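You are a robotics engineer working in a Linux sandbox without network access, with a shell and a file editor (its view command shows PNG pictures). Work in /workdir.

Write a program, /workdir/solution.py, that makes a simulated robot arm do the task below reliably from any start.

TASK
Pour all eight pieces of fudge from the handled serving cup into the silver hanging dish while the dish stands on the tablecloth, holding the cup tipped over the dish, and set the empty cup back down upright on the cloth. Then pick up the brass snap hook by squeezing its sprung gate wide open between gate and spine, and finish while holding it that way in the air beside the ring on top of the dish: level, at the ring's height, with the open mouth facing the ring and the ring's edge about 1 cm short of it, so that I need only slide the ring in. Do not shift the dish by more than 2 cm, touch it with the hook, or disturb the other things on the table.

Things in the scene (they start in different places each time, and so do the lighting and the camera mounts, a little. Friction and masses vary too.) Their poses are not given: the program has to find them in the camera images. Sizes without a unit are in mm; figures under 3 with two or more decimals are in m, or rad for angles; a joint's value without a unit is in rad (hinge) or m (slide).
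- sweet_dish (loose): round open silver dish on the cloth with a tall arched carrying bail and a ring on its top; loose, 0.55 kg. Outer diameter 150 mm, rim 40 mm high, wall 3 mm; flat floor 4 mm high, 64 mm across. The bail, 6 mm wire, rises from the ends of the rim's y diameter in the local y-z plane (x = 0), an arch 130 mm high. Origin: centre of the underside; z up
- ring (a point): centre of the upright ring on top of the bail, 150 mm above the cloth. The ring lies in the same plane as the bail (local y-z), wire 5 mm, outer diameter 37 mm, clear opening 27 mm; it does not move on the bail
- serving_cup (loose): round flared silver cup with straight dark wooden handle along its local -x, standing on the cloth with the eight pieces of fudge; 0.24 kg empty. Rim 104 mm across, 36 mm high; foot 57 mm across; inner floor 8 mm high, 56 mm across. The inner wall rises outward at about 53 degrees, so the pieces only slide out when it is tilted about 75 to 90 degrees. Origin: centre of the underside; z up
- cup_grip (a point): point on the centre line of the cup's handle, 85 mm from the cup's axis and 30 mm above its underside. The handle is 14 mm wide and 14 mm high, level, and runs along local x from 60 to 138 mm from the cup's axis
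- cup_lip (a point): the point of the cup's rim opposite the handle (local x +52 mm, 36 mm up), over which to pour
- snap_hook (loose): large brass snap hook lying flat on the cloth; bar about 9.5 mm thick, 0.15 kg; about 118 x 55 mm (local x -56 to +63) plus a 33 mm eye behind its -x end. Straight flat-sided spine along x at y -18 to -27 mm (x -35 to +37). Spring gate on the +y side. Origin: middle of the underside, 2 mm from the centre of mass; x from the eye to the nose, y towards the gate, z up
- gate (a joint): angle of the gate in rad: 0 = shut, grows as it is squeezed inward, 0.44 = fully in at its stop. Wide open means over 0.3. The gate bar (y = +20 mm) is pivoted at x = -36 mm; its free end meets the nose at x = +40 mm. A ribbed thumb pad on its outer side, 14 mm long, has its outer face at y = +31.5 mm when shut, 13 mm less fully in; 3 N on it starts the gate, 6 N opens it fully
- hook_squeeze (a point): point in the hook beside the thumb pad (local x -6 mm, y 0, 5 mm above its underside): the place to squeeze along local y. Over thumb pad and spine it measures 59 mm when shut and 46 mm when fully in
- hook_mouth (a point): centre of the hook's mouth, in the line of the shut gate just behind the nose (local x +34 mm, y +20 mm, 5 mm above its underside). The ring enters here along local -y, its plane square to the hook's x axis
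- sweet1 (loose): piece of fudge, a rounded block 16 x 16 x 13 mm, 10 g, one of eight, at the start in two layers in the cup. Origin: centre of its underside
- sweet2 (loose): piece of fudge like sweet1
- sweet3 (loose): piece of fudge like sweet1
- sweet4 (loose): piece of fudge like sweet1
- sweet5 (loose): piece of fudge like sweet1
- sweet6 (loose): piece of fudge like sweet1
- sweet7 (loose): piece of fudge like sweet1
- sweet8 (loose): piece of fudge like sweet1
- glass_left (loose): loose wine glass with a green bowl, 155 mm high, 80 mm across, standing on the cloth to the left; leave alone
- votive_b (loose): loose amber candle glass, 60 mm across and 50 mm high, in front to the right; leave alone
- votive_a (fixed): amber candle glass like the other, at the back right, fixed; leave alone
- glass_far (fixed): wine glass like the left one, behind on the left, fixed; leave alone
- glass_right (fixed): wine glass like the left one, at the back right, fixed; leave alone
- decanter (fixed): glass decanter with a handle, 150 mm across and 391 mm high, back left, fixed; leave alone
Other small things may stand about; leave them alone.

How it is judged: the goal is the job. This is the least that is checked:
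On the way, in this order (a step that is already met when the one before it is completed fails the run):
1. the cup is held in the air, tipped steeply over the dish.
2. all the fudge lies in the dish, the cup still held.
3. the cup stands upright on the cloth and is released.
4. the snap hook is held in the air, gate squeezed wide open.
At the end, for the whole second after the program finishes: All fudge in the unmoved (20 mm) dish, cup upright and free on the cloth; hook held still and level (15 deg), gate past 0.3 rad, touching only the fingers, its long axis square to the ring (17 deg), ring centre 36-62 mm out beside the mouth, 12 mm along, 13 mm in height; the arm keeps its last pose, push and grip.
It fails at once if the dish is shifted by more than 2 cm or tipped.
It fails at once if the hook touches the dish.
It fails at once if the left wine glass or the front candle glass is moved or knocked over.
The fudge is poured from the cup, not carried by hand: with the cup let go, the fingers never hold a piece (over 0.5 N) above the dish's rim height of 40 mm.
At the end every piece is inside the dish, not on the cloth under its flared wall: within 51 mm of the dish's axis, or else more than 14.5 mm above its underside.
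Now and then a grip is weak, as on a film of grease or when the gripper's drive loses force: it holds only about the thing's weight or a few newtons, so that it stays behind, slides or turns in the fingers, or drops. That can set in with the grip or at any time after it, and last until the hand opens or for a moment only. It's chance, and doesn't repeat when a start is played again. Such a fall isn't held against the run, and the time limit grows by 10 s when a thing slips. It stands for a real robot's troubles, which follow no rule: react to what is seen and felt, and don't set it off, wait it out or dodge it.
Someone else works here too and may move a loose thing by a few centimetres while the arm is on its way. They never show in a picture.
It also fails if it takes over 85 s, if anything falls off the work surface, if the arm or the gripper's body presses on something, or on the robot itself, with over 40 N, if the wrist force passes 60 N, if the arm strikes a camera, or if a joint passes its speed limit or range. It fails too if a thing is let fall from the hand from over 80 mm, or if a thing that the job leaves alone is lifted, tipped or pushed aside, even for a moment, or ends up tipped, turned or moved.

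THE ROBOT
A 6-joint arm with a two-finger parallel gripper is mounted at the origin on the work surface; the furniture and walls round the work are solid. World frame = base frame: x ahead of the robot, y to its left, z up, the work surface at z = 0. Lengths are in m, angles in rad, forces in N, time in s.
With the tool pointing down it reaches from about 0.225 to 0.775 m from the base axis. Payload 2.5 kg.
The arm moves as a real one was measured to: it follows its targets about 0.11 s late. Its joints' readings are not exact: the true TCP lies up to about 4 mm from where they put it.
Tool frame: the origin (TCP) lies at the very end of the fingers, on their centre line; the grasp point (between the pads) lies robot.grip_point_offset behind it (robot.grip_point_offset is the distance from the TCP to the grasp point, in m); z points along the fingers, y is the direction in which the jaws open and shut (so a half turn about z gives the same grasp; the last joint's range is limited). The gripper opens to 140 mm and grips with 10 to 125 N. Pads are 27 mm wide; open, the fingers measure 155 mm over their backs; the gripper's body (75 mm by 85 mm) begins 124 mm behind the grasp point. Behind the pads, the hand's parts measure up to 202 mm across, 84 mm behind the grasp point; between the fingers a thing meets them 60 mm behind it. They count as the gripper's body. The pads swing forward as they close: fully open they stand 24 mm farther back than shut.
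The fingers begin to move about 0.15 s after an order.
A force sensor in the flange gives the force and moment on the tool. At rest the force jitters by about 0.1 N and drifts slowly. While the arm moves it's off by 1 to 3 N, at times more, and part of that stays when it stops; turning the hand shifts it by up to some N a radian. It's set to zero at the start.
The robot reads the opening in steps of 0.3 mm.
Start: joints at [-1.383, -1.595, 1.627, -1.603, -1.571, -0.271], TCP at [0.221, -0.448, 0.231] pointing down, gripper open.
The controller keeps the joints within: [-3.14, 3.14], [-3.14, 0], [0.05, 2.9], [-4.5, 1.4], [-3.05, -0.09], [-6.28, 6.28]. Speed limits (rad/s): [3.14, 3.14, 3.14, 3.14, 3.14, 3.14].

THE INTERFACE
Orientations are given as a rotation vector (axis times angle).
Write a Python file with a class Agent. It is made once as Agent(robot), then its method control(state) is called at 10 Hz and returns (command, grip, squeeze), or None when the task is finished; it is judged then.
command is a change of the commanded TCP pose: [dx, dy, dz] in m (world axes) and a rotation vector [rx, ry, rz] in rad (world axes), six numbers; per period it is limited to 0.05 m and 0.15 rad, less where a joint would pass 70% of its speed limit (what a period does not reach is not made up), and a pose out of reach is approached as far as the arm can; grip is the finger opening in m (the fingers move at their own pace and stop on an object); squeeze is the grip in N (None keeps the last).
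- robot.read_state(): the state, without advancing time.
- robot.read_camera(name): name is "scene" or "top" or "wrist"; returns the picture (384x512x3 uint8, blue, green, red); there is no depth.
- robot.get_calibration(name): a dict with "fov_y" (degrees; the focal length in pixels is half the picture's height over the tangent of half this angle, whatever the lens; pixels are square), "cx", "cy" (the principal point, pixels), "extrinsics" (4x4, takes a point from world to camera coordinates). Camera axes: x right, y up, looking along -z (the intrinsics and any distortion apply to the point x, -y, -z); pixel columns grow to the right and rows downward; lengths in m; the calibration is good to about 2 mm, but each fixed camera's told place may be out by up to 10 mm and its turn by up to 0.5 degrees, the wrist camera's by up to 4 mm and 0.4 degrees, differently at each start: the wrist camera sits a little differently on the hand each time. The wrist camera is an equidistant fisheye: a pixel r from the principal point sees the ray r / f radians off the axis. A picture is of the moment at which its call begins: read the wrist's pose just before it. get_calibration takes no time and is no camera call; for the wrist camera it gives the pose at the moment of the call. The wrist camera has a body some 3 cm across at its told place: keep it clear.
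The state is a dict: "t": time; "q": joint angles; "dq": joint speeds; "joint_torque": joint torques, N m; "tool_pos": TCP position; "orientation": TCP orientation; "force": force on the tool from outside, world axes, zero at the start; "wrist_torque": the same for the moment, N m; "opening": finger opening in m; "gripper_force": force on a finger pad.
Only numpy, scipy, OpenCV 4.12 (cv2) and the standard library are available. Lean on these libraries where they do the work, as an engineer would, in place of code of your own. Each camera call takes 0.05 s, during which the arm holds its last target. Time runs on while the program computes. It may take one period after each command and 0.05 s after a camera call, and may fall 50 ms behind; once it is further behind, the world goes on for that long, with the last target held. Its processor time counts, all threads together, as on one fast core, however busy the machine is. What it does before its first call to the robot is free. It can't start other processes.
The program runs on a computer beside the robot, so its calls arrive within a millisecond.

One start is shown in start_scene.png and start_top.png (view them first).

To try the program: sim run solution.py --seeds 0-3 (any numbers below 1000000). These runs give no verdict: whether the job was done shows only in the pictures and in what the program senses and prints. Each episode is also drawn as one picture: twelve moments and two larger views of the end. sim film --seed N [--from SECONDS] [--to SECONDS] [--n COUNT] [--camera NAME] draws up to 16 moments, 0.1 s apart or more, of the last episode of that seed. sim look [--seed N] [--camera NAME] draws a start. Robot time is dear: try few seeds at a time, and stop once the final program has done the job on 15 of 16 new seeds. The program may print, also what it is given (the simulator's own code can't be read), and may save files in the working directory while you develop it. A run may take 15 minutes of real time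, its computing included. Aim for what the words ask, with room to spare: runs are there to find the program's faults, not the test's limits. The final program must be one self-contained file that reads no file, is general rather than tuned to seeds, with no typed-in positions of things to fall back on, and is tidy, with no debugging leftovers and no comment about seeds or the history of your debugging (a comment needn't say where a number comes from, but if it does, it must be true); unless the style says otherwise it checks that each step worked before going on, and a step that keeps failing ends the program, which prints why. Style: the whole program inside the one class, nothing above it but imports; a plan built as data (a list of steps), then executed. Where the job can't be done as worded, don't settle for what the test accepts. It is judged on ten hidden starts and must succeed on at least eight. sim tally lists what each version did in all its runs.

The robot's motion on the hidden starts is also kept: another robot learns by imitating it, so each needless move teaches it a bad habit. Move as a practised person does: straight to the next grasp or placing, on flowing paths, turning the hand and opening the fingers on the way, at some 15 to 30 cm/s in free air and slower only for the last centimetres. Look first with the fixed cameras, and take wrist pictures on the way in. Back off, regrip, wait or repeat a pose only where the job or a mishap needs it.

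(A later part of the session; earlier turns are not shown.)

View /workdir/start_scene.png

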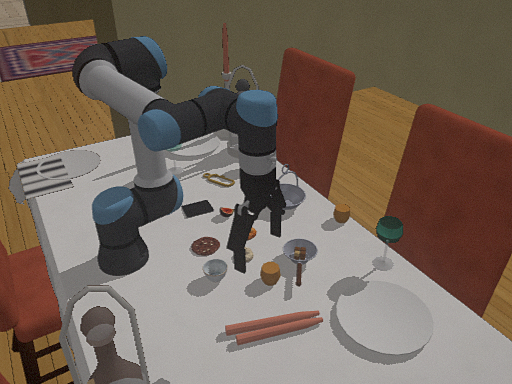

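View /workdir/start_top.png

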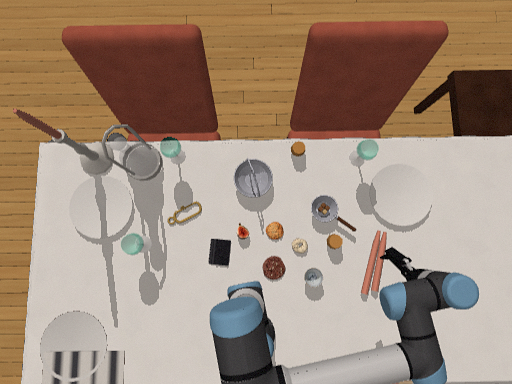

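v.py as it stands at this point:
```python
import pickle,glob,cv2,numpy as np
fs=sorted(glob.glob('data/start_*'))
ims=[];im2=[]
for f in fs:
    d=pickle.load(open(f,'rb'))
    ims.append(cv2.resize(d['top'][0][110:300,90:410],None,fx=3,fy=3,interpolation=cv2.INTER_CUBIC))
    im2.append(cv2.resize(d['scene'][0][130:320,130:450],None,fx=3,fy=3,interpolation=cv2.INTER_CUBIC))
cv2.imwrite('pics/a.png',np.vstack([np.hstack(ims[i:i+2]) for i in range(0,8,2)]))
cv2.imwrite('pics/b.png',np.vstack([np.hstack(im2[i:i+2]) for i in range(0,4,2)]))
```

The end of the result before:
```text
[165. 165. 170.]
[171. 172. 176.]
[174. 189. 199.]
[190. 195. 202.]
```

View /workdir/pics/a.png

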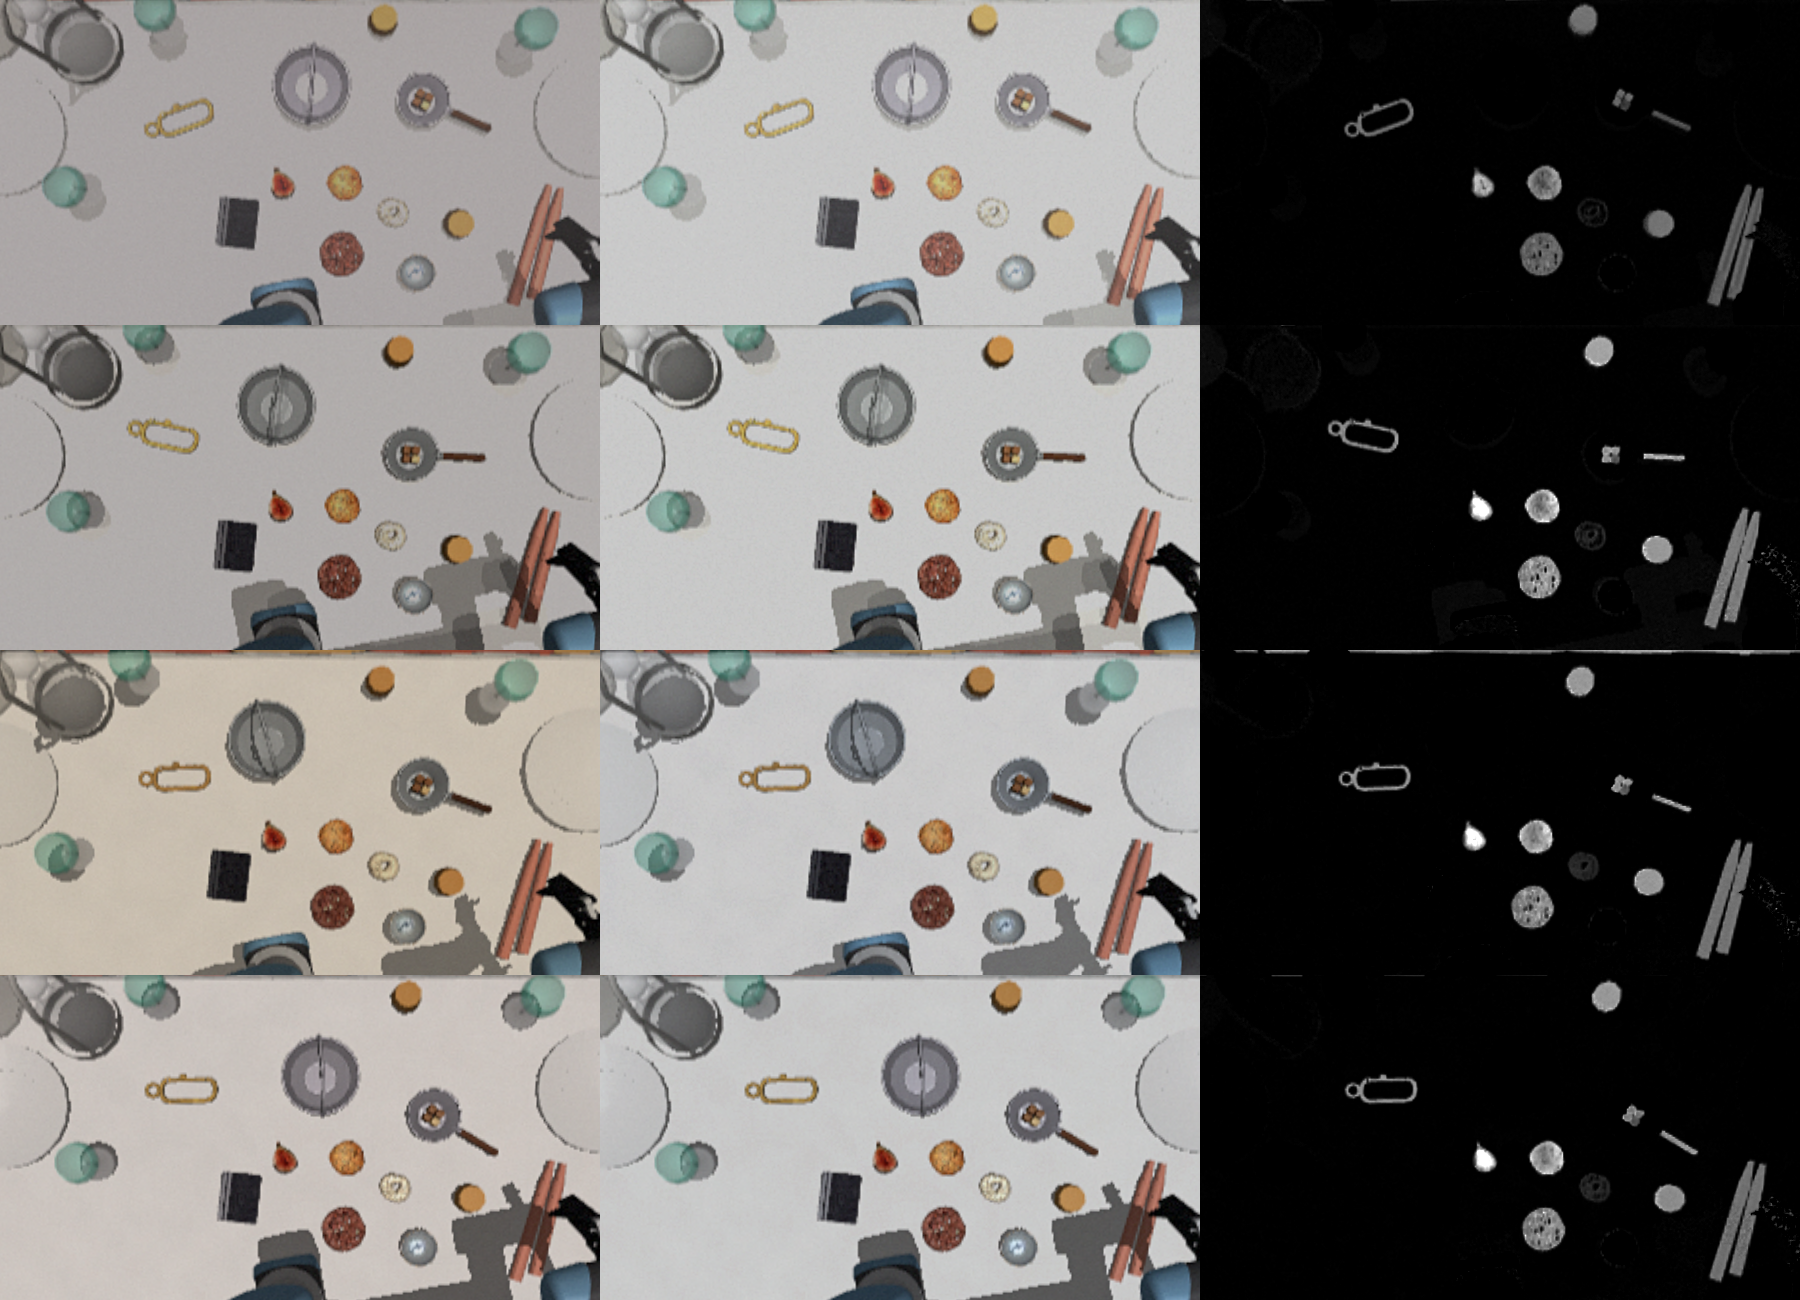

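```bash
cd /workdir; cat > explore.py <<'E'
import numpy as np, pickle
from scipy.spatial.transform import Rotation as Ro
class Agent:
    def __init__(s, robot):
        s.r=robot; s.g=s.run(); s.log=[]; s.grip=.14; s.p=None; s.k=0
    def R(s,p): return Ro.from_euler('ZYX',[p[3],p[4],np.pi])
    def control(s, st):
        s.st=st
        if s.p is None:
            m=Ro.from_rotvec(st['orientation']).as_matrix()
            s.p=np.r_[st['tool_pos'],np.arctan2(m[1,0],m[0,0]),0]
        e={'st':st,'p':s.p.copy(),'grip':s.grip}
        s.k+=1
        if s.k%4==0:
            e['st2']=s.r.read_state(); e['cal']=s.r.get_calibration('wrist'); e['im']=s.r.read_camera('wrist')
        s.log.append(e)
        p=next(s.g,None)
        if p is None:
            pickle.dump(s.log,open('/workdir/data/explore.pkl','wb')); return None
        c=np.r_[p[:3]-s.p[:3],(s.R(p)*s.R(s.p).inv()).as_rotvec()]; s.p=np.array(p,float)
        return c,s.grip,30
    def go(s,p,T,hold=0):
        a=s.p.copy(); p=np.array(p,float); p[3:]=np.radians(p[3:]); n=int(T*10)
        for i in range(1,n+1):
            yield a+(p-a)*(1-np.cos(np.pi*i/n))/2
        for i in range(hold): yield p
    def run(s):
        s.grip=.05
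        yield from s.go([.41,-.365,.10,60,-40],3,4)
        yield from s.go([.425,-.338,.055,60,-40],1,4)
        s.grip=.014
        yield from s.go([.50,-.2,.13,90,-40],2,4)
        yield from s.go([.548,-.11,.22,90,20],2,4)
        yield from s.go([.548,-.09,.22,90,55],1.2,4)
        yield from s.go([.45,-.1,.25,45,0],2)
        s.grip=.08
        yield from s.go([.50,.235,.2,-90,0],3)
        yield from s.go([.52,.235,.04,-90,0],1.5,4)
        yield from s.go([.43,.235,.04,-90,0],1.)
        yield from s.go([.43,.235,.003,-90,0],1.,3)
        f0=s.st['force'][2]
        while s.st['force'][2]-f0<3 and s.p[2]>-.02: yield s.p-[0,0,.001,0,0]
        for i in range(5): yield s.p
        yield from s.go([.43,.235,.2,-90,0],1.5)
        s.grip=.046
        yield from s.go([.49,-.0,.2,-90,0],2)
        yield from s.go([.47,-.0,.15,-90,0],1,4)
E
sim run explore.py --seeds 3; cat > v3.py <<'E'
import pickle,cv2,numpy as np
np.set_printoptions(precision=4,suppress=True,linewidth=200)
L=pickle.load(open('data/explore.pkl','rb'))
for i,e in enumerate(L):
    s=e['st']
    if i<45 or 195<i<262: print(i,round(s['t'],3),e['p'][:3],(s['tool_pos']-e['p'][:3])*1000,s['force'].round(1),s['wrist_torque'].round(2),round(s['opening'],4))
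I=[i for i,e in enumerate(L) if 'im' in e]
ims=[]
for i in I[2::4][:20]:
    im=L[i]['im'].copy();cv2.putText(im,str(i),(5,25),0,.8,(0,0,255),2);ims.append(im)
while len(ims)%4: ims.append(ims[0]*0)
cv2.imwrite('pics/a.png',np.vstack([np.hstack(ims[i:i+4]) for i in range(0,len(ims),4)]))
print(len(L))
E
python3 v3.py
```

View /workdir/pics/a.png

```text
seed 3: ran (31.8 s)
  peaks (forces smoothed over 0.04 s; joint_speed as a share of its limit): {'wrist_N': 31.25, 'joint_speed': 0.51}; upsets: ['snap_hook was moved 25 mm at 16.5 s']
seed 3 drawn, picture: /workdir/pics/film_9_3.png
1 run
0 0.0 [ 0.2214 -0.4483  0.2312] [0. 0. 0.] [0. 0. 0.] [-0.01  0.    0.  ] 0.14
1 0.1 [ 0.222  -0.4481  0.2308] [-0.3827 -0.1934  0.2925] [-0.3 -0.2 -0.1] [-0.01  0.02 -0.  ] 0.14
2 0.2 [ 0.2235 -0.4474  0.2298] [-1.3138 -0.6456  0.935 ] [-0.4 -0.6  0.4] [-0.04  0.02 -0.02] 0.1302
3 0.3 [ 0.2261 -0.4463  0.228 ] [-2.3285 -1.0875  1.591 ] [-0.6  0.1 -1. ] [-0.    0.02 -0.01] 0.1051
4 0.45 [ 0.2296 -0.4447  0.2255] [-2.997  -1.3961  2.1049] [-0.9 -0.7 -0.8] [-0.01  0.04 -0.  ] 0.0678
5 0.55 [ 0.2341 -0.4427  0.2224] [-4.2229 -1.9779  2.9489] [ 0.3 -0.4  0.5] [ 0.03  0.04 -0.01] 0.0502
6 0.65 [ 0.2394 -0.4403  0.2187] [-5.1684 -2.386   3.6124] [-0.4 -0.4 -0.3] [ 0.06  0.06 -0.  ] 0.0498
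7 0.75 [ 0.2457 -0.4376  0.2143] [-6.0221 -2.7601  4.2188] [-0.3  0.  -0.5] [ 0.1   0.09 -0.01] 0.0498
8 0.9 [ 0.2526 -0.4345  0.2095] [-5.9913 -2.7349  4.2497] [-0.4  0.3 -1. ] [ 0.08  0.14 -0.02] 0.0498
9 1.0 [ 0.2603 -0.4311  0.2042] [-7.418  -3.4174  5.1937] [-0.7  0.  -0.9] [ 0.15  0.18 -0.01] 0.0498
10 1.1 [ 0.2686 -0.4275  0.1984] [-8.127  -3.6669  5.6748] [-0.3  0.2 -0.6] [ 0.17  0.23 -0.01] 0.0498
11 1.2 [ 0.2774 -0.4236  0.1923] [-8.6786 -3.8709  6.0516] [-1.4 -0.5 -1.1] [ 0.2   0.3  -0.02] 0.0498
12 1.35 [ 0.2866 -0.4195  0.1859] [-7.9969 -3.5521  5.5868] [-1.3 -0.9  1.1] [ 0.16  0.38 -0.03] 0.0498
13 1.45 [ 0.2961 -0.4153  0.1792] [-9.2714 -4.1233  6.4833] [-0.  -0.4 -0. ] [0.18 0.45 0.01] 0.0498
14 1.55 [ 0.3059 -0.411   0.1725] [-9.7093 -4.226   6.6606] [-0.8 -1.3 -0.9] [0.16 0.53 0.  ] 0.0498
15 1.65 [ 0.3157 -0.4066  0.1656] [-9.9013 -4.2361  6.7154] [-2.4  0.4 -0.3] [0.13 0.62 0.01] 0.0498
16 1.8 [ 0.3256 -0.4023  0.1587] [-8.65   -3.7646  5.8952] [-1.3 -0.6 -0.3] [ 0.04  0.68 -0.  ] 0.0498
17 1.9 [ 0.3353 -0.398   0.152 ] [-9.625  -4.1651  6.6732] [-1.8 -0.9 -1.7] [-0.04  0.75  0.01] 0.0498
18 2.0 [ 0.3449 -0.3938  0.1453] [-9.6702 -4.1658  6.6143] [-2.1  0.   0.2] [-0.14  0.82  0.  ] 0.0498
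19 2.1 [ 0.3541 -0.3897  0.1389] [-9.4127 -4.0728  6.4417] [-3.4 -0.7 -0.6] [-0.24  0.86  0.  ] 0.0498
20 2.25 [ 0.3629 -0.3858  0.1328] [-7.7946 -3.4067  5.2686] [-2.   0.4  0.1] [-0.31  0.89  0.04] 0.0498
21 2.35 [ 0.3711 -0.3822  0.127 ] [-8.3439 -3.6761  5.8494] [-1.5  0.6 -0.7] [-0.46  0.87  0.03] 0.0498
22 2.45 [ 0.3788 -0.3788  0.1217] [-7.9438 -3.5456  5.5193] [-2.3 -1.1 -0.8] [-0.58  0.88  0.  ] 0.0498
23 2.55 [ 0.3858 -0.3757  0.1168] [-7.2912 -3.2963  5.0366] [-2.8 -1.1 -0.1] [-0.7   0.85  0.01] 0.0498
24 2.7 [ 0.392  -0.373   0.1125] [-5.58   -2.4754  3.7176] [-2.5 -0.3 -2. ] [-0.75  0.86  0.06] 0.0498
25 2.8 [ 0.3974 -0.3706  0.1088] [-5.5448 -2.5042  3.894 ] [-1.9 -2.  -1. ] [-0.86  0.78  0.  ] 0.0498
26 2.9 [ 0.4018 -0.3686  0.1057] [-4.7662 -2.1941  3.3079] [-2.1 -1.1 -1.6] [-0.95  0.74 -0.  ] 0.0498
27 3.0 [ 0.4054 -0.367   0.1032] [-3.8195 -1.7698  2.6178] [-2.3 -1.3 -1.4] [-1.02  0.7   0.  ] 0.0498
28 3.15 [ 0.4079 -0.3659  0.1014] [-2.3155 -1.0377  1.5087] [-2.3 -0.9 -0.5] [-1.02  0.69  0.02] 0.0498
29 3.25 [ 0.4095 -0.3652  0.1004] [-1.7406 -0.7931  1.1793] [-1.7 -1.6 -1.3] [-1.08  0.64 -0.01] 0.0498
30 3.35 [ 0.41  -0.365  0.1  ] [-0.7439 -0.369   0.5153] [-2.2 -1.3 -1.4] [-1.1   0.64  0.  ] 0.0498
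31 3.45 [ 0.41  -0.365  0.1  ] [-0.1237 -0.0716  0.0295] [-2.5 -1.4 -1. ] [-1.11  0.62 -0.  ] 0.0498
32 3.6 [ 0.41  -0.365  0.1  ] [ 0.0179 -0.0096 -0.0159] [-2.6 -1.2 -0.9] [-1.1   0.64  0.01] 0.0498
33 3.7 [ 0.41  -0.365  0.1  ] [ 0.0022  0.0059 -0.0074] [-2.6 -1.3 -1. ] [-1.09  0.65  0.02] 0.0498
34 3.8 [ 0.41  -0.365  0.1  ] [-0.0017 -0.0006 -0.003 ] [-2.3 -1.4 -0.9] [-1.09  0.64  0.02] 0.0498
35 3.9 [ 0.4104 -0.3643  0.0989] [-0.2865 -0.5594  0.883 ] [-2.3 -1.3 -0.6] [-1.09  0.63  0.01] 0.0498
36 4.05 [ 0.4114 -0.3624  0.0957] [-0.8587 -1.6516  2.6354] [-2.6 -1.3 -0.3] [-1.09  0.63  0.02] 0.0498
37 4.15 [ 0.4131 -0.3594  0.0907] [-1.4997 -2.8396  4.5775] [-1.8 -1.5 -0.8] [-1.1   0.63  0.  ] 0.0498
38 4.25 [ 0.4152 -0.3557  0.0845] [-1.9787 -3.7088  6.0164] [-1.8 -1.1 -0.5] [-1.08  0.63  0.01] 0.0498
39 4.35 [ 0.4175 -0.3515  0.0775] [-2.2586 -4.1932  6.8451] [-2.7 -1.9 -1. ] [-1.1   0.64  0.01] 0.0498
40 4.5 [ 0.4198 -0.3473  0.0705] [-2.004  -3.7015  6.0833] [-2.6 -1.4  0.2] [-1.08  0.62  0.01] 0.0498
41 4.6 [ 0.4219 -0.3436  0.0643] [-2.0975 -3.8876  6.366 ] [-1.7 -1.  -0. ] [-1.09  0.62  0.01] 0.0498
42 4.7 [ 0.4236 -0.3406  0.0593] [-1.77   -3.184   5.3071] [-2.  -0.5 -0.1] [-1.08  0.64  0.02] 0.0498
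43 4.8 [ 0.4246 -0.3387  0.0561] [-1.2334 -2.1359  3.6347] [-2.  -0.5 -1.6] [-1.09  0.64  0.03] 0.0498
44 4.95 [ 0.425 -0.338  0.055] [-0.3954 -0.6304  1.1426] [-2.8 -0.8 -0.8] [-1.09  0.64  0.03] 0.0498
196 22.05 [0.43   0.235  0.0215] [0.0597 0.0172 4.9714] [ 0.8 -0.3 -0.7] [-0.02 -0.01  0.  ] 0.08
197 22.15 [0.43   0.235  0.0158] [0.0426 0.0133 5.6336] [ 0.4 -1.5 -0.6] [-0.02 -0.    0.  ] 0.08
198 22.25 [0.43   0.235  0.0106] [0.0178 0.0019 5.3156] [-0.2 -0.2 -0.4] [-0.02  0.01 -0.  ] 0.08
199 22.35 [0.43   0.235  0.0065] [-0.0131 -0.0051  4.3928] [-0.6 -0.1  0.4] [-0.03  0.01  0.  ] 0.08
200 22.5 [0.43   0.235  0.0039] [-0.0382 -0.0108  2.4013] [-0.1 -0.9 -0.1] [-0.02  0.   -0.  ] 0.08
201 22.6 [0.43  0.235 0.003] [-0.0485 -0.0132  1.2244] [-0.  -1.  -0.1] [-0.02  0.01  0.  ] 0.08
202 22.7 [0.43  0.235 0.003] [-0.0544 -0.0145  0.2055] [-0.2 -0.8 -0.3] [-0.01  0.01  0.01] 0.08
203 22.8 [0.43  0.235 0.003] [-0.025  -0.0078  0.0123] [ 0.4 -0.9 -0.3] [-0.02  0.01  0.  ] 0.08
204 22.95 [0.43  0.235 0.003] [-0.0009 -0.0024  0.0006] [ 0.2 -0.7 -0. ] [-0.03  0.01  0.01] 0.08
205 23.05 [0.43  0.235 0.002] [0.0292 0.0045 0.8055] [ 0.3 -0.9 -0.2] [-0.02  0.    0.01] 0.08
206 23.15 [0.43  0.235 0.001] [0.014 0.001 0.99 ] [ 0.4 -0.5 -0.5] [-0.01  0.01  0.  ] 0.08
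207 23.25 [0.43  0.235 0.   ] [ 0.0034 -0.0014  1.0083] [ 0.4 -0.1 -0.3] [-0.01  0.    0.01] 0.08
208 23.4 [ 0.43   0.235 -0.001] [ 0.0067 -0.0006  0.8772] [ 0.8 -0.9 -0.6] [-0.01  0.   -0.  ] 0.08
209 23.5 [ 0.43   0.235 -0.002] [0.0086 0.0056 0.9984] [ 0.9 -0.9 -1. ] [-0.01 -0.   -0.  ] 0.08
210 23.6 [ 0.43   0.235 -0.003] [-0.0036  0.0028  1.006 ] [ 0.6 -0.8 -0.8] [-0.02  0.01  0.01] 0.08
211 23.7 [ 0.43   0.235 -0.004] [ 0.0006 -0.002   1.009 ] [ 0.2 -0.3 -0.5] [-0.01  0.01 -0.  ] 0.08
212 23.85 [ 0.43   0.235 -0.005] [-0.0002  0.002   0.8722] [-0.2 -0.3 -0.1] [-0.01  0.02  0.  ] 0.08
213 23.95 [ 0.43   0.235 -0.006] [0.0099 0.0059 0.9999] [-0.2 -0.1  0.3] [-0.02 -0.01 -0.  ] 0.08
214 24.05 [ 0.43   0.235 -0.007] [ 0.0036 -0.0013  1.0105] [ 0.7 -0.5  0.2] [-0.02  0.02  0.  ] 0.08
215 24.15 [ 0.43   0.235 -0.008] [ 0.0041 -0.0012  1.0154] [-0.1 -0.5 -0.6] [-0.01  0.01 -0.01] 0.08
216 24.3 [ 0.43   0.235 -0.009] [ 0.0018 -0.0017  0.8709] [-0.5 -0.1 -0. ] [-0.01  0.01 -0.  ] 0.08
217 24.4 [ 0.43   0.235 -0.01 ] [0.1847 0.0445 1.3765] [-5.6 -2.1 18.7] [-0.66  2.56  0.08] 0.08
218 24.5 [ 0.43   0.235 -0.01 ] [0.3401 0.0892 1.1304] [-8.9 -3.5 29. ] [-1.11  4.16  0.14] 0.08
219 24.6 [ 0.43   0.235 -0.01 ] [0.3701 0.0992 1.0966] [-9.  -3.9 29.5] [-1.17  4.31  0.14] 0.08
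220 24.75 [ 0.43   0.235 -0.01 ] [0.3784 0.0968 1.1006] [-9.3 -3.8 29.5] [-1.16  4.3   0.15] 0.08
221 24.85 [ 0.43   0.235 -0.01 ] [0.3825 0.0977 1.1018] [-9.3 -3.8 29.7] [-1.17  4.3   0.14] 0.08
222 24.95 [ 0.43   0.235 -0.01 ] [0.3825 0.0977 1.1018] [-9.  -3.8 29.4] [-1.18  4.31  0.15] 0.08
223 25.05 [ 0.43    0.235  -0.0077] [ 0.2332  0.0649 -0.9481] [-4.7 -1.6 13.3] [-0.62  2.17  0.08] 0.08
224 25.2 [ 0.43    0.235  -0.0009] [-0.1436 -0.0348 -5.5816] [-0.4 -0.  -0.9] [-0.02  0.02  0.  ] 0.08
225 25.3 [0.43   0.235  0.0101] [ -0.18    -0.0546 -10.1683] [ 0.6 -1.1 -1.1] [-0.02  0.    0.01] 0.08
226 25.4 [0.43   0.235  0.0247] [ -0.1077  -0.0382 -14.0851] [ 0.2 -0.2 -1. ] [-0.02  0.02  0.01] 0.08
227 25.5 [0.43   0.235  0.0425] [ -0.0011  -0.0082 -17.3501] [-0.3 -1.1 -1.7] [-0.02  0.01 -0.  ] 0.08
228 25.65 [0.43   0.235  0.0626] [  0.0066  -0.0007 -17.4502] [-0.2 -0.6 -1.8] [-0.02  0.05 -0.01] 0.08
229 25.75 [0.43  0.235 0.084] [  0.04     0.0054 -21.2428] [ 0.   0.4 -1.6] [-0.  0.  0.] 0.08
230 25.85 [0.43  0.235 0.106] [  0.2448   0.0534 -22.1575] [ 1.3 -2.1 -0.2] [-0.03 -0.01  0.01] 0.08
231 25.95 [0.43   0.235  0.1274] [  0.3218   0.0767 -21.8896] [ 0.8 -1.5 -2.6] [-0.01 -0.    0.01] 0.08
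232 26.1 [0.43   0.235  0.1475] [  0.1478   0.0372 -17.7114] [ 0.5  1.  -3.3] [-0.01  0.03  0.  ] 0.08
233 26.2 [0.43   0.235  0.1653] [  0.1494   0.0317 -18.2033] [ 0.4 -0.1 -1.4] [-0.02  0.01  0.01] 0.08
234 26.3 [0.43   0.235  0.1799] [  0.266    0.064  -15.5219] [ 0.6 -0.5 -1. ] [-0.01  0.    0.  ] 0.08
235 26.4 [0.43   0.235  0.1909] [  0.258    0.0622 -11.9212] [ 1.2 -1.1 -0.5] [-0.02  0.01  0.  ] 0.08
236 26.55 [0.43   0.235  0.1977] [ 0.1237  0.0317 -6.2469] [ 0.3 -0.9 -1.2] [-0.01  0.01  0.  ] 0.08
237 26.65 [0.43  0.235 0.2  ] [ 0.104   0.0273 -3.155 ] [ 0.  -0.9 -0.8] [-0.01  0.01 -0.  ] 0.08
238 26.75 [0.4304 0.2336 0.2   ] [-0.1789  1.1539 -0.5475] [ 0.3 -0.8 -0.9] [0.01 0.02 0.  ] 0.08
239 26.85 [0.4315 0.2292 0.2   ] [-0.909   3.7127 -0.0506] [ 0.4 -0.4 -1.3] [ 0.04  0.01 -0.  ] 0.0702
240 27.0 [0.4333 0.2222 0.2   ] [-1.5098  5.9408  0.004 ] [ 0.6 -0.3 -0.9] [ 0.07  0.02 -0.  ] 0.0461
241 27.1 [0.4357 0.2126 0.2   ] [-2.2924  9.0558  0.0047] [ 0.4 -0.  -1.4] [0.04 0.02 0.01] 0.0461
242 27.2 [0.4388 0.2006 0.2   ] [-2.898  11.5479  0.0077] [-0.9 -0.4 -1.7] [0.04 0.02 0.  ] 0.0461
243 27.3 [0.4424 0.1866 0.2   ] [-3.418  13.709   0.0072] [-1.   0.4 -1.6] [ 0.02  0.03 -0.  ] 0.0461
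244 27.45 [0.4464 0.1708 0.2   ] [-3.4019 13.625   0.0163] [-0.4  1.1 -1.4] [ 0.12  0.05 -0.  ] 0.0461
245 27.55 [0.4507 0.1538 0.2   ] [-4.1352 16.6942  0.0244] [-0.1  0.2 -2.7] [0.03 0.02 0.  ] 0.0461
246 27.65 [0.4553 0.1359 0.2   ] [-4.4165 17.9393  0.0121] [ 0.1 -1.2 -1.1] [ 0.    0.02 -0.01] 0.0461
247 27.75 [0.46   0.1175 0.2   ] [-4.5419 18.5374  0.0145] [-0.9 -0.6 -0.2] [ 0.    0.01 -0.01] 0.0461
248 27.9 [0.4647 0.0991 0.2   ] [-3.9961 16.1149  0.0063] [ 0.3  1.7 -1.5] [ 0.13  0.05 -0.  ] 0.0461
249 28.0 [0.4693 0.0812 0.2   ] [-4.4172 17.9725  0.0332] [ 0.7 -0.5 -1.8] [0.02 0.01 0.  ] 0.0461
250 28.1 [0.4736 0.0642 0.2   ] [-4.2801 17.4883  0.0172] [ 0.4 -0.8 -1.4] [-0.02  0.01 -0.  ] 0.0461
251 28.2 [0.4776 0.0484 0.2   ] [-3.9874 16.2773  0.011 ] [ 0.3 -1.7 -1.5] [-0.04  0.01  0.  ] 0.0461
252 28.35 [0.4812 0.0344 0.2   ] [-3.1043 12.4348 -0.0156] [-0.3  0.2  0.2] [0.08 0.03 0.01] 0.0461
253 28.45 [0.4843 0.0224 0.2   ] [-3.0602 12.3601  0.0189] [ 0.7  0.5 -1.3] [0. 0. 0.] 0.0461
254 28.55 [0.4867 0.0128 0.2   ] [-2.5616 10.311  -0.0048] [ 0.5 -0.6 -1.1] [-0.04 -0.    0.01] 0.0461
255 28.65 [0.4885 0.0058 0.2   ] [-1.941   7.7735 -0.0225] [ 0.2 -1.3 -1.4] [-0.05 -0.    0.  ] 0.0461
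256 28.8 [0.4896 0.0014 0.2   ] [-1.0257  3.9912 -0.0409] [-0.1 -0.1 -0.2] [0.01 0.01 0.  ] 0.0461
257 28.9 [0.49 0.   0.2 ] [-0.5149  2.016  -0.0189] [ 0.8 -0.4 -1. ] [-0.03 -0.    0.  ] 0.0461
258 29.0 [0.4895 0.     0.1988] [0.3152 0.358  0.9677] [ 0.6 -0.8 -0.6] [-0.04 -0.01  0.  ] 0.0461
259 29.1 [0.4881 0.     0.1952] [1.2504 0.0228 3.0493] [ 0.6 -0.5 -0.3] [-0.03 -0.01  0.01] 0.0461
260 29.25 [0.4859 0.     0.1897] [ 1.9262 -0.0213  4.6803] [0.1 0.1 0.2] [-0.02 -0.01 -0.  ] 0.0461
261 29.35 [0.4831 0.     0.1827] [ 2.7422 -0.0335  6.6557] [ 0.8 -1.3  0.1] [-0.01 -0.    0.  ] 0.0461
272
```

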